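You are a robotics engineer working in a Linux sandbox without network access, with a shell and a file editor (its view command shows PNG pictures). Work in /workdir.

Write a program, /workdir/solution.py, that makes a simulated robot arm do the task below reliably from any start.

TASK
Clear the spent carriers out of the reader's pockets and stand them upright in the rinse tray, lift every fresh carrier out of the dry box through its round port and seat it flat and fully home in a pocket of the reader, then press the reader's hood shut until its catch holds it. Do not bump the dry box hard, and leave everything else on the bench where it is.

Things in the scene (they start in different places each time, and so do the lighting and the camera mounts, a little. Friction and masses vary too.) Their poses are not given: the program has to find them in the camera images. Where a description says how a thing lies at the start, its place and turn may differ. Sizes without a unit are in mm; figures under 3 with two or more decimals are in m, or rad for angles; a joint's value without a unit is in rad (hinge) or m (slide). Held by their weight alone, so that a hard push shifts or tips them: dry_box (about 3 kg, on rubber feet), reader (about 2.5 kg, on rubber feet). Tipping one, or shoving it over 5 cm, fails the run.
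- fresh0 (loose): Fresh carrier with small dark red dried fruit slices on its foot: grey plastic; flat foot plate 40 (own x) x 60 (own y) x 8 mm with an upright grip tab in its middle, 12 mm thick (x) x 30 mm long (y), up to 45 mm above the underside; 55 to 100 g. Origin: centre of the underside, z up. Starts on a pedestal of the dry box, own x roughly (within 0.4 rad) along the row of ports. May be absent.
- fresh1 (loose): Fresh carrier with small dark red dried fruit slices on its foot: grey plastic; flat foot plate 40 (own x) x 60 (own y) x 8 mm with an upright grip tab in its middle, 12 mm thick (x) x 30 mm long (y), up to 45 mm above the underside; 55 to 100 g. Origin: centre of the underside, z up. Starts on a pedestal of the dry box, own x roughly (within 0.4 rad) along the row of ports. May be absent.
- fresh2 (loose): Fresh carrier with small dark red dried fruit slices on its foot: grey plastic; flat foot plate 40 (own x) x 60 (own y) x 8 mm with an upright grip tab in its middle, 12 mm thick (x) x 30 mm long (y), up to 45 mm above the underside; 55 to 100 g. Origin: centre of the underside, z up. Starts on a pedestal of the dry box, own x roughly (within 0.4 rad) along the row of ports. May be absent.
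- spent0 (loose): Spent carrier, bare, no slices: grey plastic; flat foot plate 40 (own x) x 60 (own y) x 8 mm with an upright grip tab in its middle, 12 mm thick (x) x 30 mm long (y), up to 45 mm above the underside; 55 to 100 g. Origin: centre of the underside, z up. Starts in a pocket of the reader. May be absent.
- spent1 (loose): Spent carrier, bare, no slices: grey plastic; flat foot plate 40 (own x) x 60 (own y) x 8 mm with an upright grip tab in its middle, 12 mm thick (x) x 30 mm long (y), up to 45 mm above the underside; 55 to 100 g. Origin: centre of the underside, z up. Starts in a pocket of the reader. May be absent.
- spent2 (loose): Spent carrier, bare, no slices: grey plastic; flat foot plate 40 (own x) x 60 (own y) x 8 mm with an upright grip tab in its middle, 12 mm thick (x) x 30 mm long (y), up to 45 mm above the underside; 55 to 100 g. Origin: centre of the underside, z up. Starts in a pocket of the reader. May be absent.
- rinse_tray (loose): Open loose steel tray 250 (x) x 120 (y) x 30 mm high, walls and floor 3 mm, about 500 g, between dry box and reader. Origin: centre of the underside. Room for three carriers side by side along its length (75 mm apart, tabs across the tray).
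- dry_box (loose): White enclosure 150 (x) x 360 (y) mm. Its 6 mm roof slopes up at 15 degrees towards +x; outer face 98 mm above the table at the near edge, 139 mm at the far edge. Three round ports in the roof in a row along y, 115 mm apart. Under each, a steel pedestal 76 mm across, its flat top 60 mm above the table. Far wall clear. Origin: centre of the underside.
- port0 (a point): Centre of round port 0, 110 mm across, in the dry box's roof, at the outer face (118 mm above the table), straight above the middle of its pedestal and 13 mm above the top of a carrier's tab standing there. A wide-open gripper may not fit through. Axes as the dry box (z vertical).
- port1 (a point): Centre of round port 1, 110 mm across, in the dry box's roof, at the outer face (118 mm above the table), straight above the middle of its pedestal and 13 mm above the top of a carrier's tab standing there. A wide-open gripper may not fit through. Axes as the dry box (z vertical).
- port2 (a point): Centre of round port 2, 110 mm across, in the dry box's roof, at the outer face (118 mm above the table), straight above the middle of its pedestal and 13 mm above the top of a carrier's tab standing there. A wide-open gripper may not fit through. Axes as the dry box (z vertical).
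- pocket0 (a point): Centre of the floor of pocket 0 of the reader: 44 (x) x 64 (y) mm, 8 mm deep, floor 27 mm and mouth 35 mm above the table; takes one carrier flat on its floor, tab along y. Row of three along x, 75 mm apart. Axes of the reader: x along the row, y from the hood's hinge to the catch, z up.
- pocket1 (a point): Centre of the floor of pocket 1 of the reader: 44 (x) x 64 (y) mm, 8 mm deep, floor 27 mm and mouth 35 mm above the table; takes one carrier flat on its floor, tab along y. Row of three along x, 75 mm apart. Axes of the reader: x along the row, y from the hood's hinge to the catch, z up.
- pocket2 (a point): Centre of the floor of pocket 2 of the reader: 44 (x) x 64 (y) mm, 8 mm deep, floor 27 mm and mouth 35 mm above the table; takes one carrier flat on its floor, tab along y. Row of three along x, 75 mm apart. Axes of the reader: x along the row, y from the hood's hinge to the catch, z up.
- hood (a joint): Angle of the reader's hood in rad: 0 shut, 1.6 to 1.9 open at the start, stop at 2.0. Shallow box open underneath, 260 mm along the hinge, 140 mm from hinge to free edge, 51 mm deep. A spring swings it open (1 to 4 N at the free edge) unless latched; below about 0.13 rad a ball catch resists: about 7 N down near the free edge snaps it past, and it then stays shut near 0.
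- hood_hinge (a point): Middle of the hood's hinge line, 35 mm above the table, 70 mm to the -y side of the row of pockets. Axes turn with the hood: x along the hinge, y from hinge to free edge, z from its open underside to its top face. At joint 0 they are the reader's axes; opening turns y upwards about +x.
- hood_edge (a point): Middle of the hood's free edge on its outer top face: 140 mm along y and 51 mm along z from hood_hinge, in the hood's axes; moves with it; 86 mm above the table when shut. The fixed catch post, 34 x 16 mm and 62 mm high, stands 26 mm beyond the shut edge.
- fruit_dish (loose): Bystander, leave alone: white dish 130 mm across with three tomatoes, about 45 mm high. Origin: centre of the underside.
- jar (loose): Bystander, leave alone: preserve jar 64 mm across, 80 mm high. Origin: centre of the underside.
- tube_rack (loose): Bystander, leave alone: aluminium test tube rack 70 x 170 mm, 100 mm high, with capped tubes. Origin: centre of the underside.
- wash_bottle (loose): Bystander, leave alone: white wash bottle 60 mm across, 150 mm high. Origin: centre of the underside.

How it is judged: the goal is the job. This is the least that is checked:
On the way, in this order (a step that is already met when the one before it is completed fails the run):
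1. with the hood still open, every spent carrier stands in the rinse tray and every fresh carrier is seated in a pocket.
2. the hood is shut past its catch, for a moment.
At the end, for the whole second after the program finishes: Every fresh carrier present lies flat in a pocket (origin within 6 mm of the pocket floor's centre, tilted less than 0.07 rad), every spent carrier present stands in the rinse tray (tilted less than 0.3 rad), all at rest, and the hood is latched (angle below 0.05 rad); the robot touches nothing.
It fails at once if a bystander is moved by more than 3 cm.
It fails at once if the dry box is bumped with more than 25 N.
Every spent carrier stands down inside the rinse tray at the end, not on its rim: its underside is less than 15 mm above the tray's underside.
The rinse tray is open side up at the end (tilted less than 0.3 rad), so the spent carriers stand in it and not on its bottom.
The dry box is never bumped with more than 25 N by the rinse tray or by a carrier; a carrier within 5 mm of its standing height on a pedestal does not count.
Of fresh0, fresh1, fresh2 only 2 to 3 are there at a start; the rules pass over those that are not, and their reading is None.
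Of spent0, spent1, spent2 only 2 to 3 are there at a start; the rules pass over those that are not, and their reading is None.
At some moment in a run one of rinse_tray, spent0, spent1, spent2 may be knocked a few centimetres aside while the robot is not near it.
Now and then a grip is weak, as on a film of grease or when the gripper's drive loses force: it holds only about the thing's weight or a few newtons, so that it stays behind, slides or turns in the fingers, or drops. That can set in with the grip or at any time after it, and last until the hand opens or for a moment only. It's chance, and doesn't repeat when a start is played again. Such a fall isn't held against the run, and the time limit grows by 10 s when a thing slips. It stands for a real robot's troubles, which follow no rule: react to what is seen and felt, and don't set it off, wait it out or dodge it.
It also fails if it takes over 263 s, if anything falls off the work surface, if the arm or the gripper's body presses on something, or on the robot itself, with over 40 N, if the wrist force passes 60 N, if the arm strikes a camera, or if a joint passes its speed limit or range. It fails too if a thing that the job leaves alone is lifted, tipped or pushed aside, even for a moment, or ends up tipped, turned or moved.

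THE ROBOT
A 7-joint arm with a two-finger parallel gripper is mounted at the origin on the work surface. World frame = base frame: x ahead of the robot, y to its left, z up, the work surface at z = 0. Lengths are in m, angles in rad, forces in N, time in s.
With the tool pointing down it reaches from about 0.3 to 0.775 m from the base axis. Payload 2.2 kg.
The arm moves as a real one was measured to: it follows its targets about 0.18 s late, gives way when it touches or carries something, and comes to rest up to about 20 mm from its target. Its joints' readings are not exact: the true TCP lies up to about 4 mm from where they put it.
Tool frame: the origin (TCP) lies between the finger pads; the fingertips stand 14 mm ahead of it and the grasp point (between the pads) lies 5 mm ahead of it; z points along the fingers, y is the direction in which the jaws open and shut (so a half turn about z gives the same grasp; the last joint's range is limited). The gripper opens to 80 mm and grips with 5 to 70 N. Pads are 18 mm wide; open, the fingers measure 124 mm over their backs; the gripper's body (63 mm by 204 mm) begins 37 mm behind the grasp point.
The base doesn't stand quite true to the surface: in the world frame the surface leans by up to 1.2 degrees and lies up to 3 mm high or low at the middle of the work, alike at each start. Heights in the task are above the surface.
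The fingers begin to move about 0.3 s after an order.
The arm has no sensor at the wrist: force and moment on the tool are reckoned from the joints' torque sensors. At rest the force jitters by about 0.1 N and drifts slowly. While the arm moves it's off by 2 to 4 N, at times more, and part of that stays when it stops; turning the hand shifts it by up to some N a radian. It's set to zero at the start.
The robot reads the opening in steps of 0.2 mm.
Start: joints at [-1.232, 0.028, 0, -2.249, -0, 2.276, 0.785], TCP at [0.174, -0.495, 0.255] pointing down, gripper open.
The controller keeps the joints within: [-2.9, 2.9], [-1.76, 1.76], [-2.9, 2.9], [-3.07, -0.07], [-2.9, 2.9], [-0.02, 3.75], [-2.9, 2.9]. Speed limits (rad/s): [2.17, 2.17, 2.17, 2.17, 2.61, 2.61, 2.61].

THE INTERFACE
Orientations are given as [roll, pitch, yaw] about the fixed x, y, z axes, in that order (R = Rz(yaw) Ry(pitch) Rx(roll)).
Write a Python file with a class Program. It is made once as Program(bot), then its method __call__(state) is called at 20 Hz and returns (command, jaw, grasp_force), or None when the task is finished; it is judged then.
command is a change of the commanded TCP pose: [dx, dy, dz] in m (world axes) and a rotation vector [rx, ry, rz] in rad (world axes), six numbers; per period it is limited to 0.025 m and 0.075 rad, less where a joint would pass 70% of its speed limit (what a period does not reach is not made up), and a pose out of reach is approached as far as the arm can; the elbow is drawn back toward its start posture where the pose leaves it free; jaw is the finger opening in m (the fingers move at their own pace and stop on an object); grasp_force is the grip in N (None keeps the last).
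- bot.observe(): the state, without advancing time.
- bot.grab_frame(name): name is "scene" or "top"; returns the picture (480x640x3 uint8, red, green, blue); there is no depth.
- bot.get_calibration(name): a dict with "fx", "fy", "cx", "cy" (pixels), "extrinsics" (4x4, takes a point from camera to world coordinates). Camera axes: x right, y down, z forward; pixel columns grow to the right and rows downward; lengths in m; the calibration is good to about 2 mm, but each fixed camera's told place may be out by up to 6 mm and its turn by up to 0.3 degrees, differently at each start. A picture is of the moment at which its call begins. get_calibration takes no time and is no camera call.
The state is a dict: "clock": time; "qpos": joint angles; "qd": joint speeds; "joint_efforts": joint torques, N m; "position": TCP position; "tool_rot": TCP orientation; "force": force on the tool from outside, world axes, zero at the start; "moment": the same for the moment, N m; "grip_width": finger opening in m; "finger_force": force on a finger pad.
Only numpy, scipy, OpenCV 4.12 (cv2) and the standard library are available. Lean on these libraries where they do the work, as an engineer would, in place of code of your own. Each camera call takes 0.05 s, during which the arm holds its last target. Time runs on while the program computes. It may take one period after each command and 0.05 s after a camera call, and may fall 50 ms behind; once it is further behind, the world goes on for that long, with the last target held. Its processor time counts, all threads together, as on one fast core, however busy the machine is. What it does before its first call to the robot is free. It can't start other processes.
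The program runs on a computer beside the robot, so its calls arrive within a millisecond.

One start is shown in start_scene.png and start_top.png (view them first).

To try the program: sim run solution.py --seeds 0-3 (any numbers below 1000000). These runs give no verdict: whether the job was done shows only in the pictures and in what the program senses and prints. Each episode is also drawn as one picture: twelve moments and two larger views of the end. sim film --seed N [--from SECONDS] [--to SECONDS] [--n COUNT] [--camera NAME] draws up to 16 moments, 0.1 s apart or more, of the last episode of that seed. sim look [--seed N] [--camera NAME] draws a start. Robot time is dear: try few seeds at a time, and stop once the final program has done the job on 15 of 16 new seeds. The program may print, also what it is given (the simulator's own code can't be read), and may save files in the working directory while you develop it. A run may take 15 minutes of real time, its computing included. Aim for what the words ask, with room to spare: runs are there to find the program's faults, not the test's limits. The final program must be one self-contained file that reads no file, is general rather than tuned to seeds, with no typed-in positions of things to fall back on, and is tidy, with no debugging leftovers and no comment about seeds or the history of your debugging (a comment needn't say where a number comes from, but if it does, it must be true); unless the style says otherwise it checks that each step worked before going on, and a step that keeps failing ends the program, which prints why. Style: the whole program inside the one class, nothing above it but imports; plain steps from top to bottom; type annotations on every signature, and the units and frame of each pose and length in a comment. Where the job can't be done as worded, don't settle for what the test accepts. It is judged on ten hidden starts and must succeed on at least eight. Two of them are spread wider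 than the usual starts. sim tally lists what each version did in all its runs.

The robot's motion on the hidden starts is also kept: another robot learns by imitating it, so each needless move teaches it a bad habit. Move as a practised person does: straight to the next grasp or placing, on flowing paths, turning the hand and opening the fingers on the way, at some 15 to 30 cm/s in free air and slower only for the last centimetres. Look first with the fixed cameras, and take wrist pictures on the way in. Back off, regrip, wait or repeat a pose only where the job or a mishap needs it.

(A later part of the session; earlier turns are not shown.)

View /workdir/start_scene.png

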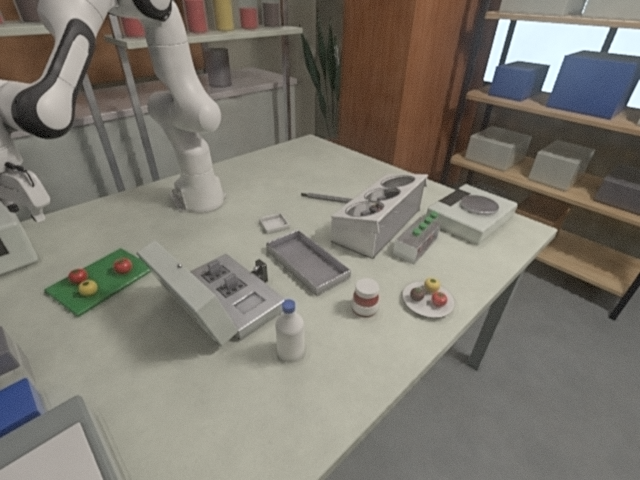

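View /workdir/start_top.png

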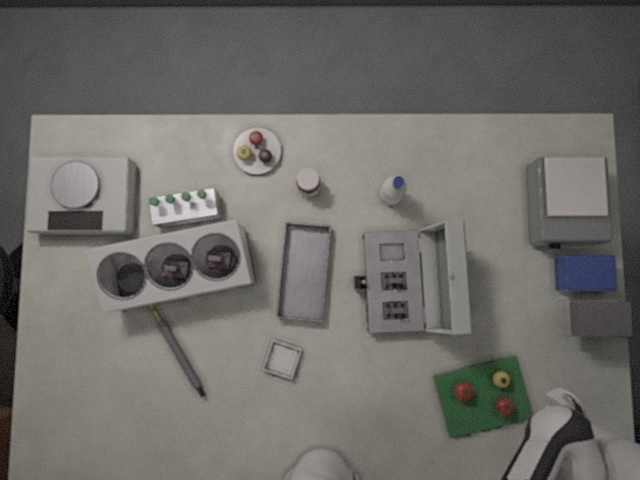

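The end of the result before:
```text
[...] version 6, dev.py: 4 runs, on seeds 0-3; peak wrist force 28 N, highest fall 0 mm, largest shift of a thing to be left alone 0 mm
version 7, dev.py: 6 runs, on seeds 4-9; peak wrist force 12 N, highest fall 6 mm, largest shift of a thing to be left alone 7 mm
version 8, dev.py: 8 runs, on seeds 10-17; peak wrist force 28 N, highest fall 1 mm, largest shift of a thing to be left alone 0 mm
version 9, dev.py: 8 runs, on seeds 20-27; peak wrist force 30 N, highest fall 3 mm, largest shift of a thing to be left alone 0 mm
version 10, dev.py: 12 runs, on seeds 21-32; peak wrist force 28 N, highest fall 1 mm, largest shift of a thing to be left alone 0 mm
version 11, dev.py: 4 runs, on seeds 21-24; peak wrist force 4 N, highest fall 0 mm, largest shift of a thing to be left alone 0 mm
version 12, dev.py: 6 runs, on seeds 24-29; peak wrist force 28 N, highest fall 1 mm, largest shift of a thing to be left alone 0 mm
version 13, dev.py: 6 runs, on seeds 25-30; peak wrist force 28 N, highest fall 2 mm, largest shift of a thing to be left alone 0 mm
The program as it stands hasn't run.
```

```bash
cd /workdir && sed -n 520,830p solution.py
```

```bash
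cd /workdir && sed -n 831,1130p solution.py; cat last.txt | head -40
```

```text
            if score > 1.05 * still:
                for carrier in self.carriers:
                    if carrier.kind == "spent" and self.in_place(carrier):
                        carrier.pose = tray @ np.linalg.inv(self.tray) @ carrier.pose
                self.tray = tray
        return True

    def scene_offset(self, things: Sequence[tuple], height: float) -> tuple:
        """Where the scene camera has a group of things (kind, pose) seen at a height (m).

        Gives the match, the offset across the line of sight (two numbers, m), and how that offset
        grows with an error in the camera's place (m) and turn (rad).
        """
        ray = things[0][1][:3, 3] + height * self.UP - self.cameras["scene"].pose[:3, 3]
        across = np.linalg.svd(ray[None])[2][1:]
        offsets = self.grid(0.021, 0.0007)[:, :2]
        scores = sum(self.match(kind, pose, offsets @ across, ["scene"]) for kind, pose in things)
        growth = across @ np.hstack([np.eye(3), np.cross(ray, np.eye(3))])
        return scores.max(), offsets[scores.argmax()], growth

    def align_scene_camera(self) -> None:
        """Move the scene camera until it has the reader and dry box where the top camera has them."""
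        spent = [(c.kind, c.pose) for c in self.carriers if c.kind == "spent"]
        _, offsets, growths = zip(self.scene_offset([("reader", self.reader), *spent], self.DECK),
                                  self.scene_offset([("dry box", self.box)], self.ROOF_MIDDLE))
        error = np.linalg.pinv(np.vstack(growths)) @ np.concatenate(offsets)
        self.cameras["scene"].pose = self.displaced(self.cameras["scene"].pose, -error)

    def hood_pose(self, angle: float) -> np.ndarray:
        """Pose of the hood's hinge frame at a hood angle (rad)."""
        return self.reader @ self.pose([0, -0.07, self.DECK], Rotation.from_euler("x", angle))

    def find_hood_angle(self) -> float:
        """The hood's angle (rad) in the last pictures."""
        return max(np.arange(0.0, 2.01, 0.02), key=lambda angle: self.match(
            "hood", self.hood_pose(angle), np.zeros((1, 3)), ("top", "scene"))[0])

    def find_carriers(self) -> None:
        """Find the spent carriers in the pockets and the fresh ones under the ports."""
        for kind, places, reach, turn in (("spent", self.pockets(), 0.003, 0.05),
                                          ("fresh", self.pedestals(), 0.018, np.pi / 2)):
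            fits = [self.fit(kind, place, reach, turn, ["top"]) for place in places]
            fits.sort(key=lambda fit: -fit[0])
            if fits[1][0] < 1.8:
                raise RuntimeError(f"fewer than two {kind} carriers are to be seen")
            for score, pose in fits[:3 if fits[2][0] > 2.25 else 2]:
                self.carriers.append(SimpleNamespace(kind=kind, pose=pose, score=score, tries=0))

    def find_bystanders(self) -> np.ndarray:
        """Points (m) over the bottle, the tubes and the jar, known by their blue, green and red."""
        image = cv2.GaussianBlur(self.cameras["top"].image, (0, 0), 1.0)
        points = []
        for channel, seen_at, top in ((2, 0.145, 0.15), (1, 0.1, 0.1), (0, 0.04, 0.08)):  # m
            others = np.delete(image, channel, axis=2).max(axis=2)
            _, _, stats, centres = cv2.connectedComponentsWithStats(
                np.uint8(image[..., channel] > 1.3 * others + 5))
            small = (stats[:, cv2.CC_STAT_AREA] > 8) & (stats[:, cv2.CC_STAT_AREA] < 500)
            for centre in self.unproject(centres[small], seen_at):
                points.extend([*centre[:2], top] + self.grid(0.03, 0.03))
        return np.reshape(points, (-1, 3))

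    def survey(self) -> None:
        """Look again, and follow whatever has been moved and is not hidden by the arm."""
        self.look()
        self.sight_wrist()
        tray_seen = self.follow_tray()
        doubtful = []
        for carrier in self.carriers:
            if carrier is self.held or self.in_box(carrier.pose):
                continue
            if carrier.kind == "spent" and self.in_place(carrier) and not tray_seen:
                continue
            if self.share_in_view(carrier.kind, carrier.pose, "top") < 0.95:
                continue
            if self.fit(carrier.kind, carrier.pose, 0.003, 0.1, ["top"])[0] < 0.75 * carrier.score:
                doubtful.append(carrier)
        for index, carrier in enumerate(doubtful):
            self.refind(carrier, carrier.pose[:3, 3], 0.08 + 0.06 * index, doubtful[index:])

    def share_in_view(self, kind: str, pose: np.ndarray, name: str) -> float:
        """The share of a thing at a pose that the arm did not hide from the named camera."""
        camera = self.cameras[name]
        pixels = self.project(camera, self.apply(pose, self.models[kind].edges[None, :, :3]))
        return float(self.sample(camera.clear, pixels).mean())

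    def refind(self, carrier: SimpleNamespace, near: np.ndarray, reach: float,
               missing: Sequence[SimpleNamespace]) -> None:
        """Find one of the missing carriers, at its last place or within reach (m) of a point (m)."""
        middle = self.MIDDLE * self.UP
        known = [self.apply(c.pose, middle) for c in self.carriers if all(c is not m for m in missing)]
        last, changed = [self.apply(carrier.pose, middle)], list(self.changed_spots(near, reach))
        standing = [(0, 0)]  # rad, tilts about the carrier's x and y
        fallen = [(1.96, 0), (0, 1.93), (0.6, 0), (0, 0.85)]  # on a side, or propped on something
        fits = []
        for spots, tilts in ((last, standing), (changed, standing), (last + changed, fallen)):
            places = [place for spot in spots for place in self.surfaces_at(spot)]
            for place, tilt in itertools.product(places, tilts):
                lying = self.pose([0, 0, 0], Rotation.from_euler("xy", tilt)) @ self.level_pose(-middle)
                guess = place @ self.resting(lying, 0.0)
                turn = np.pi if any(tilt) else np.pi / 2
                names = self.views_of(guess)
                pose = self.fit(carrier.kind, guess, 0.021, turn, names)[1]
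                if all(np.linalg.norm((self.apply(pose, middle) - other)[:2]) > 0.025 for other in known):
                    fits.append(self.match_carrier(carrier.kind, pose, names))
            fits.sort(key=lambda fit: -fit[0])
            if fits and tilts is standing:
                as_expected = np.linalg.norm(self.within(carrier.pose, fits[0][1])) < 0.008
                if fits[0][0] > (1.8 if as_expected else 2.6):
                    del fits[2:]
                    break
        fits = [self.fit_tilt(carrier.kind, fit)[:2] for fit in fits[:6]]
        score, carrier.pose = max(fits, key=lambda fit: fit[0], default=(0.0, carrier.pose))
        if score < 1.3:
            raise RuntimeError(f"a {carrier.kind} carrier has gone where the cameras cannot see it")
        carrier.score = self.fit(carrier.kind, carrier.pose, 0.003, 0.1, ["top"])[0]

    def changed_spots(self, near: np.ndarray, reach: float) -> np.ndarray:
        """Up to five carrier-sized patches (m) near a point that differ most from the first picture."""
        camera = self.cameras["top"]
        change = cv2.GaussianBlur(camera.grey - self.first_grey, (0, 0), 0.8)
        change = abs(change - cv2.blur(change, (41, 41))) * cv2.erode(camera.clear, np.ones((9, 9)))
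        change = cv2.GaussianBlur(change, (0, 0), 5.0)
        rows, columns = np.nonzero((change == cv2.dilate(change, np.ones((11, 11)))) & (change > 0.04))
        order = np.argsort(-change[rows, columns])
        spots = self.unproject(np.c_[columns, rows][order], self.DECK)
        return spots[np.linalg.norm((spots - near)[:, :2], axis=1) < reach][:5]

    def surfaces_at(self, spot: np.ndarray) -> list[np.ndarray]:
        """Level poses on each surface that could bear a carrier seen from above at a point (m)."""
        pixel = self.project(self.cameras["top"], spot[None])
        surfaces = [(self.tray, (0.125, 0.06), self.TRAY_FLOOR),  # frame, half sizes, height (m)
                    (self.reader, (0.09, 0.025), self.POCKET_FLOOR), (self.reader, (0.14, 0.1), self.DECK),
                    (self.box, (0.045, 0.16), self.PEDESTAL), (self.box, (0.08, 0.185), None),
                    (np.eye(4), (np.inf, np.inf), 0.0)]
        places, covered = [], False
        for frame, half_sizes, height in surfaces:
            if height is None:
                on_roof = self.level_pose(self.unproject(pixel, self.ROOF_MIDDLE + self.MIDDLE)[0])
                height = self.ROOF_MIDDLE + self.ROOF_SLOPE * (self.within(frame, on_roof)[0] - 0.02)
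            place = self.level_pose(self.unproject(pixel, height + self.MIDDLE)[0] - self.MIDDLE * self.UP)
            margin = np.min(half_sizes - abs(self.within(frame, place)[:2]))
            if margin > 0 and (height > 0 or not covered):
                places.append(place)
                covered |= margin > 0.025
        return places

    def views_of(self, pose: np.ndarray) -> tuple[str, ...]:
        """The cameras to use for a carrier at a pose: the top one, and the scene one if it can see."""
        around = self.grid(0.025, 0.025) + [*pose[:2, 3], self.lowest(pose) // 0.02 * 0.02 + 0.01]
        for kind, frame in (("hood", self.hood_pose(self.hood_angle)), ("dry box", self.box)):
            points = self.apply(np.linalg.inv(frame), around)
            if self.hidden(self.cameras["scene"], points, self.models[kind].blocks, frame).sum() > 1:
                return ("top",)
        return ("top", "scene") if self.share_in_view("spent", pose, "scene") > 0.8 else ("top",)

    def match_carrier(self, kind: str, pose: np.ndarray, names: Sequence[str]) -> tuple:
        """Best match and pose of a carrier within 5 mm of a pose, and the cameras used.

        The cameras may differ a little, and a pose that hardly rests has to match better.
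        """
        shifts = self.grid(0.005, 0.001)
        scores = self.match(kind, pose, shifts, ["top"])
        if "scene" in names:
            from_side = self.match(kind, pose, shifts, ["scene"]).reshape(11, 11)
            scores = (scores + cv2.dilate(from_side, np.ones((5, 5))).ravel()) / 2
        else:
            scores *= 0.8
        tilt = np.arccos(min(1.0, pose[2, 2]))
        doubt = 0.12 * (tilt > 0.01) + 0.6 * min(tilt, abs(tilt - 1.94), 0.5)
        over_pocket = (abs(self.within(self.nearest(self.pockets(), pose), pose)[:2]) < 0.0045).all()
        if over_pocket and self.lowest(pose) > self.DECK - 0.001:
            doubt += 0.6
        return scores.max() - doubt, self.level_pose(shifts[scores.argmax()]) @ pose, names

    def fit_tilt(self, kind: str, best: tuple) -> tuple:
        """Improve a result of match_carrier by tilting the carrier on its lowest corner."""
        floor = self.lowest(best[1])
        for angle in (0.2, 0.13, 0.13, 0.06, 0.06, 0.03):  # rad
            _, pose, names = best
            for axis in np.vstack([np.eye(3), -np.eye(3)]):
                trial = self.resting(self.displaced(pose, [0, 0, 0, *(angle * axis)]), floor)
                best = max(best, self.match_carrier(kind, trial, names), key=lambda fit: fit[0])
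        return best

    def lowest(self, pose: np.ndarray) -> float:
        """Height (m) of the lowest point of a carrier at a pose."""
        return self.apply(pose, self.models["spent"].edges[:, :3])[:, 2].min()

    def resting(self, pose: np.ndarray, height: float) -> np.ndarray:
        """A carrier pose shifted up or down until its lowest point is at a height (m)."""
        return self.raised(pose, height - self.lowest(pose))

    def pockets(self) -> list[np.ndarray]:
        """Poses of the pockets' floors."""
        return [self.reader @ self.level_pose([x, 0, self.POCKET_FLOOR]) for x in self.POCKET_X]

    def pedestals(self) -> list[np.ndarray]:
        """Poses of the pedestals' tops."""
        return [self.box @ self.level_pose([0, y, self.PEDESTAL]) for y in self.PORT_Y]

    # ------------------------------------------------------------------ arm control

    def sense(self, state: dict) -> None:
        """Keep the state, and the measured TCP pose in the bench frame."""
        self.state = state
        turn = Rotation.from_euler("xyz", state["tool_rot"])
        self.tcp = self.to_bench @ self.pose(state["position"], turn)

    def start_control(self) -> None:
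        """Begin with every target at the measured TCP pose."""
        self.commanded = self.tcp
        self.trim = np.zeros(6)  # integrated tracking error, m and rad
        self.push = np.zeros(3)  # N, for the TCP to exert
        self.torque = np.zeros(7)  # N m, fed forward
        self.joint_speed = np.zeros(7)  # rad/s
        self.lift_forces = deque([self.state["force"][2]], maxlen=25)  # N, world z
        self.clock = self.state["clock"]
        self.halt(self.tcp)

    def halt(self, pose: np.ndarray) -> None:
        """Forget the rest of the path and stay at the TCP pose given."""
        self.goal = pose
        self.path = deque([pose] * 9, maxlen=9)
        self.smoothed = deque([pose] * 5, maxlen=5)  # the oldest is where the arm should be now

    def step(self, goal: np.ndarray, touching: bool = False) -> tuple:
        """Give the command for one period towards a TCP pose.

        The path is smoothed, so corners are rounded. The joints' friction, sag and lag are fed
        forward and what error is left is integrated, in position only while nothing is touched.
        """
        self.goal = goal
        self.path.append(goal)
        missed = round((self.state["clock"] - self.clock) / self.PERIOD) - 1
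        self.smoothed.extend([self.smoothed[-1]] * missed)
        self.clock = self.state["clock"]
        self.lift_forces.append(self.state["force"][2])
        mean = np.average(self.path, axis=0, weights=np.hanning(11)[1:-1])
        target = self.pose(mean[:3, 3], Rotation.from_matrix(mean[:3, :3]))
        velocity = self.difference(self.smoothed[-1], target) / self.PERIOD
        self.smoothed.append(target)
        error = self.difference(self.tcp, self.smoothed[0])
        if touching:
            error[:3] = 0.0
        limit = np.repeat([0.005, 0.03], 3)  # m, rad
        self.trim += 2.4 * self.PERIOD * np.clip(error, -limit, limit)

        jacobian = self.jacobian(self.link_poses(self.state["qpos"]))
        inverse = np.linalg.pinv(jacobian)
        speed = inverse @ velocity
        acceleration = (speed - self.joint_speed) / self.PERIOD
        self.joint_speed = speed
        sliding = np.tanh((speed + 2.0 * inverse @ error) / 0.012)
        friction = sliding * [0.3, 1.25, 0.4, 1.0, 0.9, 0.45, 0.45]  # N m
        self.torque += 0.5 * (friction + self.push @ jacobian[:3] - self.torque)
        sag = np.array([0.0, -1.27, 0.0, 0.95, 0.0, 0.0, 0.0])  # N m
        stiffness = np.diag([40.0, 30, 50, 25, 35, 25, 10])  # N m/rad
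        stiffness += jacobian.T @ np.diag([400.0, 400, 400, 15, 15, 15]) @ jacobian
        lead = np.linalg.solve(stiffness, self.torque + sag)  # rad
        lead += speed * [0.02, 0.047, 0.02, 0.052, 0.02, 0.055, 0.03]
        lead += acceleration * [0.004, 0.006, 0.003, 0.004, 0.003, 0.003, 0.001]

        change = self.difference(self.commanded, self.displaced(target, jacobian @ lead + self.trim))
        change /= max(1.0, np.linalg.norm(change[:3]) / 0.024, np.linalg.norm(change[3:]) / 0.073)
        self.commanded = self.displaced(self.commanded, change)
        return (change.reshape(2, 3) @ self.to_bench[:3, :3]).ravel(), self.jaw, self.GRIP_FORCE

    def line(self, goal: np.ndarray, speed: float) -> list[np.ndarray]:
        """TCP poses, one per period, from the present goal straight to a new one at speed (m/s)."""
        change = self.difference(self.goal, goal)
        time = max(np.linalg.norm(change[:3]) / speed, np.linalg.norm(change[3:]) / self.TURN_SPEED)
        count = int(np.ceil(time / self.PERIOD))
        return [self.displaced(self.goal, change * (k + 1) / count) for k in range(count)]

    def move(self, goal: np.ndarray, speed: float, touching: bool = False) -> Generator:
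        """Head for a TCP pose at speed (m/s) and flow on; break off if the load is lost."""
        for pose in self.line(goal, speed):
            if self.load_lost():
                return
            yield self.step(pose, touching)

    def hold(self, time: float, touching: bool = False) -> Generator:
        """Keep the goal for a time (s)."""
        for _ in range(round(time / self.PERIOD)):
            yield self.step(self.goal, touching)

    def feel_down(self, goal: np.ndarray, speed: float) -> Generator[tuple, None, bool]:
        """Go down to a TCP pose at speed (m/s); stop and say so if something is met first."""
        for pose in self.line(goal, speed) + [goal] * 6:
            resistance = self.state["force"][2] - np.median(self.lift_forces)  # N
            behind = self.tcp[2, 3] - self.smoothed[1][2, 3]  # m
            if resistance > 7.0 or (resistance > 3.0 and behind > 0.003):
                self.halt(self.raised(self.smoothed[-1], self.tcp[2, 3] - self.smoothed[-1][2, 3]))
                return True
            yield self.step(pose, touching=resistance > 3.0)
        return False

    def load_lost(self) -> bool:
        """Whether the fingers have shut on nothing while they should hold a carrier."""
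        return self.held is not None and self.state["grip_width"] < 0.006

    def link_poses(self, joints: np.ndarray) -> np.ndarray:
        """Poses of the seven links, each with its joint along z, and of the TCP, at joint angles (rad)."""
        offsets = (0.0, 0.0, 0.0, 0.0825, -0.0825, 0.0, 0.088, 0.0)  # m, modified Denavit-Hartenberg
        lengths = (0.333, 0.0, 0.316, 0.0, 0.384, 0.0, 0.0, 0.2056)
        twists = np.array([0, -1, 1, 1, -1, 1, 1, 0]) * np.pi / 2
        poses = [self.to_bench]
        for offset, length, twist, angle in zip(offsets, lengths, twists, [*joints, -np.pi / 4]):
            origin = [offset, -length * np.sin(twist), length * np.cos(twist)]
            poses.append(poses[-1] @ self.pose(origin, Rotation.from_euler("zx", [angle, twist])))
        return np.array(poses[1:])
```

```text

    @staticmethod
    def jacobian(links: np.ndarray) -> np.ndarray:
        """The TCP's shift (m) and turn (rad) per rad of each joint, at these link poses."""
        axes = links[:7, :3, 2]
        return np.vstack([np.cross(axes, links[7, :3, 3] - links[:7, :3, 3]).T, axes.T])

    def arm_balls(self, links: np.ndarray, with_hand: bool) -> np.ndarray:
        """Rows of centre and radius (m) of balls that cover the arm at these link poses."""
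        limbs = [(links[[1, 3], :3, 3], 0.08), (links[[3, 4], :3, 3], 0.065),
                 (self.apply(links[4], [(0, 0, -0.3), (0, 0.08, 0)]), 0.06),
                 (self.apply(links[4], [(0, 0.08, -0.15), (0, 0.085, 0)]), 0.055),
                 (links[[5, 6], :3, 3], 0.06),
                 (self.apply(links[7], [(0, 0, -0.26), (0, 0, -0.11)]), 0.052)]
        if with_hand:
            limbs += [(self.apply(links[7], [(0, -0.08, -0.055), (0, 0.08, -0.055)]), 0.04),
                      (self.apply(links[7], [(0, -0.02, -0.005), (0, 0.02, -0.005)]), 0.02)]
        return np.vstack([np.c_[np.linspace(*ends, 12), np.full(12, radius)] for ends, radius in limbs])

    # ------------------------------------------------------------------ pictures

    def build_models(self) -> dict[str, SimpleNamespace]:
        """Edges, solid blocks and spots of each thing, in m in its own frame."""

        def outline(corners: Sequence, spacing: float = 0.005) -> np.ndarray:
            rows = []  # a point and the edge's direction there
            for start, end in itertools.pairwise(np.array(corners, float)):
                length = np.linalg.norm(end - start)
                count = max(1, round(length / spacing))
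                for share in (np.arange(count) + 0.5) / count:
                    rows.append(np.r_[start + share * (end - start), (end - start) / length])
            return np.array(rows)

        def square(half_x: float, half_y: float, z: float, x: float = 0, y: float = 0) -> list:
            signs = ((-1, -1), (1, -1), (1, 1), (-1, 1), (-1, -1))
            return [(x + i * half_x, y + j * half_y, z) for i, j in signs]

        def block_edges(block: Sequence, spacing: float) -> np.ndarray:
            low, high = np.array(block)
            half, middle = (high - low)[:2] / 2, (high + low)[:2] / 2
            under, over = square(*half, low[2], *middle), square(*half, high[2], *middle)
            return np.vstack([outline(c, spacing) for c in (under, over, *zip(under[:4], over))])

        def model(edges: list, blocks: Sequence = (), spots: Sequence = (), tint: str = "dark",
                  hidden_below: float = 0.0) -> SimpleNamespace:
            return SimpleNamespace(edges=np.vstack(edges), blocks=np.reshape(blocks, (-1, 2, 3)),
                                   spots=np.reshape(spots, (-1, 3)), tint=tint, hidden_below=hidden_below)

        def on_roof(points: Sequence) -> np.ndarray:
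            return outline([(p[0], p[1], self.ROOF_MIDDLE + self.ROOF_SLOPE * p[0]) for p in points])

        around = np.linspace(0, 2 * np.pi, 61)
        ports = [np.c_[0.054 * np.cos(around), y + 0.0555 * np.sin(around)] for y in self.PORT_Y]
        pockets = [outline(square(0.022, 0.032, self.DECK, x), 0.003) for x in self.POCKET_X]
        box = ((-0.075, -0.18, 0.0), (0.075, 0.18, 0.098))
        post = ((-0.017, 0.088, 0.0), (0.017, 0.104, 0.062))
        hood = ((-0.13, 0.0, 0.0), (0.13, 0.14, 0.051))
        carrier = [self.FOOT, self.TAB]
        carrier_edges = [block_edges(block, 0.004) for block in carrier]
        wells = list(itertools.product((-0.013, 0.013), (-0.018, 0.0, 0.018), (0.0085,)))
        walls = [((x, -0.06, 0.0), (x + 0.003, 0.06, 0.03)) for x in (-0.125, 0.122)]
        walls += [((-0.125, y, 0.0), (0.125, y + 0.003, 0.03)) for y in (-0.06, 0.057)]
        walls += [((-0.125, -0.06, 0.0), (0.125, 0.06, self.TRAY_FLOOR))]
        tray = [square(0.125, 0.06, 0.03), square(0.125, 0.06, 0.0), square(0.122, 0.057, 0.003)]
        rim = outline(square(0.1235, 0.0585, 0.03), 0.01)[:, :3]
        return {
            "dry box": model([on_roof(c) for c in (*ports, square(0.075, 0.18, 0.0))], [box]),
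            "reader": model([*pockets, outline(square(0.1285, 0.0705, self.DECK)),
                             block_edges(post, 0.005)], [post]),
            "hood": model([block_edges(hood, 0.008)], [hood]),
            "tray": model([outline(c, 0.007) for c in tray], walls, rim, "line"),
            # The lower edges of a standing foot are lost in a pocket or in shadow.
            "spent": model(carrier_edges, carrier, wells, "dark", hidden_below=0.007),
            "fresh": model(carrier_edges, carrier, wells, "red", hidden_below=0.007),
        }

    def look(self, names: Sequence[str] = ("top", "scene"), frames: int = 1) -> None:
        """Take pictures and keep their edges, dark spots and red spots, with the arm blanked."""
        for name in names:
            if name not in self.cameras:
                told = self.bot.get_calibration(name)
                self.cameras[name] = SimpleNamespace(
                    pose=self.to_bench @ told["extrinsics"],
                    focal=np.array([told["fx"], told["fy"]]),  # pixels
                    centre=np.array([told["cx"], told["cy"]]))
            camera = self.cameras[name]
            self.sense(self.bot.observe())
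            camera.image = sum(np.float32(self.bot.grab_frame(name)) for _ in range(frames)) / frames
            camera.grey = cv2.log(cv2.cvtColor(camera.image, cv2.COLOR_RGB2GRAY) + 10)
            camera.clear = self.clear_of_arm(camera)
            fine = cv2.GaussianBlur(camera.grey, (0, 0), 0.7)
            camera.slope = cv2.merge([cv2.Scharr(fine, -1, 1, 0, scale=1 / 32) * camera.clear,
                                      cv2.Scharr(fine, -1, 0, 1, scale=1 / 32) * camera.clear])
            red, green, _ = cv2.split(cv2.GaussianBlur(camera.image, (0, 0), 1.0))
            redness = (red - green) / (red + green + 20)
            dark = cv2.GaussianBlur(fine, (0, 0), 2.0) - cv2.GaussianBlur(fine, (0, 0), 0.8)
            line = cv2.log(1 + cv2.Laplacian(fine, -1, scale=25) ** 2)
            camera.spots = {"dark": 6 * dark * camera.clear, "line": line * camera.clear,
                            "red": 60 * (redness - cv2.blur(redness, (11, 11))) * camera.clear}

    def clear_of_arm(self, camera: SimpleNamespace) -> np.ndarray:
        """A picture that is 0 where the arm may be in view and 1 elsewhere."""
        balls = self.arm_balls(self.link_poses(self.state["qpos"]), with_hand=True)
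        radii = camera.focal[0] * balls[:, 3] / self.apply(np.linalg.inv(camera.pose), balls[:, :3])[:, 2]
        clear = np.ones(camera.grey.shape, np.float32)
        for (column, row), radius in zip(self.project(camera, balls[:, :3]), radii):
            cv2.circle(clear, (int(column), int(row)), int(radius), 0.0, -1)
        return clear

    def project(self, camera: SimpleNamespace, points: np.ndarray) -> np.ndarray:
        """Pixel column and row of points (m)."""
        local = (points - camera.pose[:3, 3]) @ camera.pose[:3, :3]
        return np.float32(local[..., :2] / local[..., 2:] * camera.focal + camera.centre)

    def unproject(self, pixels: np.ndarray, height: float) -> np.ndarray:
        """Points (m) at a height (m) that the top camera sees at these pixels."""
        camera = self.cameras["top"]
        rays = np.c_[(pixels - camera.centre) / camera.focal, np.ones(len(pixels))]
        rays = rays @ camera.pose[:3, :3].T
        return camera.pose[:3, 3] + rays * (height - camera.pose[2, 3]) / rays[:, 2:]

    @staticmethod
    def sample(picture: np.ndarray, pixels: np.ndarray) -> np.ndarray:
        """The picture's values at a two-dimensional array of pixels."""
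        return cv2.remap(picture, pixels, None, cv2.INTER_LINEAR)

    @staticmethod
    def hidden(camera: SimpleNamespace, points: np.ndarray, blocks: np.ndarray,
               pose: np.ndarray) -> np.ndarray:
        """Which points are behind one of some blocks; both in m in the own frame of a pose."""
        rays = (camera.pose[:3, 3] - pose[:3, 3]) @ pose[:3, :3] - points + 1e-9
        low = (blocks[:, 0, :, None] + 3e-4 - points.T) / rays.T
        high = (blocks[:, 1, :, None] - 3e-4 - points.T) / rays.T
        enter, leave = np.minimum(low, high).max(axis=1), np.maximum(low, high).min(axis=1)
        return ((enter < leave) & (leave > 0)).any(axis=0)

    def in_view(self, camera: SimpleNamespace, model: SimpleNamespace,
                pose: np.ndarray) -> tuple[np.ndarray, np.ndarray]:
        """The model's edges and spots (own frame) that it does not hide itself at this pose."""
        points = np.vstack([model.edges[:, :3], model.spots])
        seen = ~self.hidden(camera, points, model.blocks, pose)
        if pose[2, 2] > 0.5:
            seen &= points[:, 2] >= model.hidden_below
        return model.edges[seen[:len(model.edges)]], model.spots[seen[len(model.edges):]]

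    def match(self, kind: str, pose: np.ndarray, shifts: np.ndarray,
              names: Sequence[str]) -> np.ndarray:
        """How well the named cameras show a thing at a pose, for each of some shifts (m)."""
        model, total = self.models[kind], np.zeros(len(shifts))
        for camera in map(self.cameras.get, names):
            edges, spots = self.in_view(camera, model, pose)
            pixels = self.project(camera, self.apply(pose, edges[:, :3]))
            along = self.project(camera, self.apply(pose, edges[:, :3] + 0.002 * edges[:, 3:])) - pixels
            along /= np.linalg.norm(along, axis=1, keepdims=True) + 1e-6
            slide = self.project(camera, pose[:3, 3] + shifts) - self.project(camera, pose[:3, 3])
            slope = self.sample(camera.slope, pixels + slide[:, None]) / 0.02
            across = slope[..., 0] * along[:, 1] - slope[..., 1] * along[:, 0]
            astray = slope[..., 0] * along[:, 0] + slope[..., 1] * along[:, 1]
            total += np.log((1 + across**2) / np.sqrt(1 + astray**2)).mean(axis=1)
            if len(spots):
                pixels = self.project(camera, self.apply(pose, spots)) + slide[:, None]
                total += self.sample(camera.spots[model.tint], pixels).sum(axis=1) / len(model.spots)
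        return total / len(names)

    def fit(self, kind: str, pose: np.ndarray, reach: float, turn: float,
            names: Sequence[str] = ("top", "scene")) -> tuple[float, np.ndarray]:
        """Best match and pose of a thing within a level reach (m) and turn (rad) of a guess."""
        radius = np.abs(self.models[kind].edges[:, :2]).max()
        for pitch in (0.003, 0.001, 0.0003):  # m
            shifts = self.grid(reach, pitch)
            trials = []
            for yaw in np.linspace(-turn, turn, 2 * round(turn * radius / pitch / 1.4) + 1):
                scores = self.match(kind, self.displaced(pose, [0, 0, 0, 0, 0, yaw]), shifts, names)
                trials.append((scores.max(), *shifts[scores.argmax()], 0, 0, yaw))
            score, *change = max(trials)
            pose, reach, turn = self.displaced(pose, change), pitch, pitch / radius
        return score, pose

    def search(self, kind: str, height: float, taken: Sequence[np.ndarray] = ()) -> np.ndarray:
        """Rough pose, up to a half turn, of a thing whose main edges lie at a height (m).

        The whole of the arm's reach is searched in the top picture, except near the poses taken.
        """
        camera, cell = self.cameras["top"], 0.005  # m
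        x, y = np.meshgrid(np.arange(0.12, 0.92, cell), np.arange(-0.7, 0.75, cell))
        ground = np.dstack([x, y, np.full_like(x, height)])
        plan = self.sample(cv2.GaussianBlur(camera.grey, (0, 0), 0.9), self.project(camera, ground))
        slope = (cv2.Sobel(plan, -1, 1, 0) + 1j * cv2.Sobel(plan, -1, 0, 1)) / 8
        field = slope**2 / (abs(slope)**2 + 0.025**2)  # the doubled angle ignores an edge's sign
        for pose in taken:
            field[np.hypot(x - pose[0, 3], y - pose[1, 3]) < 0.11] = 0
        field = np.float32(np.dstack([field.real, field.imag]))
        edges = self.models[kind].edges
        edges = edges[(abs(edges[:, 2] - height) < 0.016) & (abs(edges[:, 5]) < 0.5)]
        trials = []
        for yaw in np.arange(-np.pi / 2, np.pi / 2, 0.06):
            points = (edges[:, 0] + 1j * edges[:, 1]) * np.exp(1j * yaw) / cell
            normals = -((edges[:, 3] + 1j * edges[:, 4]) * np.exp(1j * yaw))**2
            cells = np.int32(np.round(np.c_[points.imag, points.real]))
            corner = cells.min(axis=0)
            template = np.zeros((*(np.ptp(cells, axis=0) + 1), 2), np.float32)
            template[tuple((cells - corner).T)] = np.c_[normals.real, normals.imag]
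            scores = cv2.matchTemplate(field, template, cv2.TM_CCORR) / np.sum(template**2)
            places = ground[-corner[0]:, -corner[1]:][:scores.shape[0], :scores.shape[1]]
            scores[np.hypot(places[..., 0], places[..., 1]) > 0.78] = 0
            trials.append((scores.max(), *places[np.unravel_index(scores.argmax(), scores.shape)], yaw))
        score, x, y, _, yaw = max(trials)
        if score < 0.4:
            raise RuntimeError(f"the {kind} is not to be seen")
        return self.level_pose([x, y, 0.0], yaw)

    def sight_wrist(self) -> None:
        """Note how far from its reckoned place the last top picture shows the wrist's cap."""
        camera = self.cameras["top"]
        link = self.tcp @ self.level_pose([0, 0, 0], np.pi / 4 - self.state["qpos"][6])
        cap = link @ self.level_pose(self.CAP_CENTRE)
        around = np.linspace(0, 2 * np.pi, 72, endpoint=False)
        spokes = np.c_[np.cos(around), np.sin(around), self.CAP_SLOPE * np.cos(around)]
        rings = [self.apply(cap, spokes * (self.CAP_RADIUS + side)) for side in (-0.0015, 0.0015)]
        shift = np.zeros(3)  # m
        for reach, pitch in ((0.018, 0.0015), (0.0016, 0.0002)):
            shifts = shift + self.grid(reach, pitch)
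            inner, outer = (self.sample(camera.grey, self.project(camera, ring + shifts[:, None]))
                            for ring in rings)
            contrast = np.tanh((outer - inner) / 0.7)
            best = contrast.mean(axis=1).argmax()
            shift = shifts[best]
        if np.percentile(contrast[best], 20) > 0.15:
            self.sightings.append((cap[:3, 3], shift[:2]))

    def for_arm(self, pose: np.ndarray) -> np.ndarray:
        """A pose as the top camera has it, moved to where the arm's joints have it.

        The error in the camera's place and turn is estimated from the sightings of the wrist.
        """

        def sensitivity(point: np.ndarray) -> np.ndarray:
            ray = point - self.cameras["top"].pose[:3, 3]
            likely_errors = np.hstack([0.003 * np.eye(3), 0.0025 * np.cross(ray, np.eye(3))])
            return np.c_[np.eye(2), -ray[:2] / ray[2]] @ likely_errors

        if not self.sightings:
            return pose
        rows = np.vstack([sensitivity(point) for point, _ in self.sightings])
        shifts = np.concatenate([shift for _, shift in self.sightings])
        error = np.linalg.solve(rows.T @ rows + 0.0005**2 * np.eye(6), rows.T @ shifts)
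        return self.level_pose([*-sensitivity(pose[:3, 3]) @ error, 0.0]) @ pose

    # ------------------------------------------------------------------ geometry

    @staticmethod
    def pose(origin: Sequence[float], turn: Rotation) -> np.ndarray:
        """The pose with this origin (m) and orientation."""
        matrix = np.eye(4)
        matrix[:3, :3], matrix[:3, 3] = turn.as_matrix(), origin
        return matrix

    def level_pose(self, origin: Sequence[float], yaw: float = 0.0) -> np.ndarray:
        """The pose with this origin (m), turned by yaw (rad) about z."""
        return self.pose(origin, Rotation.from_rotvec(yaw * self.UP))

    def displaced(self, pose: np.ndarray, change: Sequence[float]) -> np.ndarray:
        """A pose shifted (m) and turned about its origin (rotation vector, rad), in bench axes."""
        moved = self.pose(pose[:3, 3] + change[:3], Rotation.from_rotvec(change[3:]))
        moved[:3, :3] = moved[:3, :3] @ pose[:3, :3]
        return moved

    def raised(self, pose: np.ndarray, height: float) -> np.ndarray:
        """A pose shifted up by a height (m)."""
        return self.level_pose(height * self.UP) @ pose

    @staticmethod
    def difference(start: np.ndarray, end: np.ndarray) -> np.ndarray:
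        """The shift (m) and rotation vector (rad), in bench axes, from one pose to another."""
        turn = Rotation.from_matrix(end[:3, :3] @ start[:3, :3].T)
        return np.r_[end[:3, 3] - start[:3, 3], turn.as_rotvec()]

    @staticmethod
    def apply(pose: np.ndarray, points: Sequence) -> np.ndarray:
        """Points (m) taken from a pose's own frame to the frame that the pose is given in."""
        return np.asarray(points) @ pose[:3, :3].T + pose[:3, 3]

    @staticmethod
    def grid(reach: float, pitch: float) -> np.ndarray:
        """Level shifts (m) on a square grid about zero, out to reach (m) in steps of pitch (m)."""
        count = round(reach / pitch)
        return np.mgrid[-count:count + 1, -count:count + 1, :1].reshape(3, -1).T * pitch

    @staticmethod
    def within(frame: np.ndarray, pose: np.ndarray) -> np.ndarray:
        """The origin (m) of a pose in the own frame of another."""
        return (pose[:3, 3] - frame[:3, 3]) @ frame[:3, :3]
seed 25: ran (53.06 s, 1.56 s of it while the program computed)
  peaks (forces smoothed over 0.04 s; joint_speed as a share of its limit): {'wrist_N': 28.08, 'joint_speed': 0.65}
  printed:
    19.9 inject [0.2 4.  0. ]
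    23.6 down fresh [0.1 0.3 6.5] 11.8 [-0.  -0.1 46.1]
    29.2 CORNER [ 0.8 -3.3  0. ] 11.8
    29.2 release [ 0.7  2.  -0.6]
    34.8 inject [-1.3 -3.8  0. ]
    39.2 down fresh [-0.3  1.2  6.6] 11.8 [-0.1 -0.6 47.5]
    44.4 CORNER [1.8 1.9 0. ] 11.6
    44.4 release [ 0.4 -0.3 -1.2]
    KEY 0.431566 [('spent', 1, [42.6, 1.5, 3.0]), ('spent', 1, [-32.3, -1.9, 5.5]), ('fresh', 1, [-0.4, -0.2, 0.0]), ('fresh', 1, [-0.4, -1.7, 0.0])]
seed 26: ran (72.22 s, 2.27 s of it while the program computed)
  peaks (forces smoothed over 0.04 s; joint_speed as a share of its limit): {'wrist_N': 26.26, 'joint_speed': 0.61}
  printed:
    20.5 inject [2.1 3.4 0. ]
    24.6 down fresh [0.1 0.5 6.3] 11.8 [-0.  -2.2 46.5]
    30.4 CORNER [-1.5 -5.   0. ] 11.8
    30.4 release [-0.2 -0.3 -0.6]
    36.2 inject [-1.7  3.6  0. ]
    40.9 down fresh [ 0.  -0.   6.1] 11.8 [-0.1 -0.5 47. ]
    46.5 CORNER [ 1.5 -4.4  0. ] 11.8
    46.5 release [-0.7  0.4 -0.8]
    52.7 inject [1.8 3.5 0. ]
    57.8 down fresh [-0.2 -0.3  6.6] 11.6 [-0.1 -0.2 47.5]
    63.4 CORNER [-2.6 -4.2  0. ] 11.6
    63.4 release [-1.8  0.8 -1.1]
    63.5 TRAY MOVED [-42.3 -29.3  24. ]
    KEY 0.460519 [('spent', 1, [43.5, 2.8, 4.8]), ('spent', 1, [-30.4, 3.0, 3.0]), ('fresh', 1, [-0.3, -0.4, 0.0]), ('fresh', 1, [0.3, 0.0, 0.0]), ('fresh', 1, [-1.3, 0.3, 0.0])]
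seed 27: ran (64.38 s, 1.77 s of it while the program computed)
  peaks (forces smoothed over 0.04 s; joint_speed as a share of its limit): {'wrist_N': 25.11, 'joint_speed': 0.45}
  printed:
    5.9 WEAK 6.7 0.012031 [ 0.423 -0.366  0.073]
    6.3 MISHAP spent [ 0.425 -0.369  0.091] 0.003632
    6.3 firm 0.0 0.003632 [ 0.425 -0.369  0.091]
    23.0 inject [-4. -0.  0.]
    26.7 down fresh [ 0.8 -0.4  6.6] 11.8 [ 0.   0.7 44.6]
    32.0 CORNER [ 2.6 -2.7  0. ] 11.8
    32.0 release [-1.8 -1.3 -0.6]
    37.5 inject [2.7 2.9 0. ]
```

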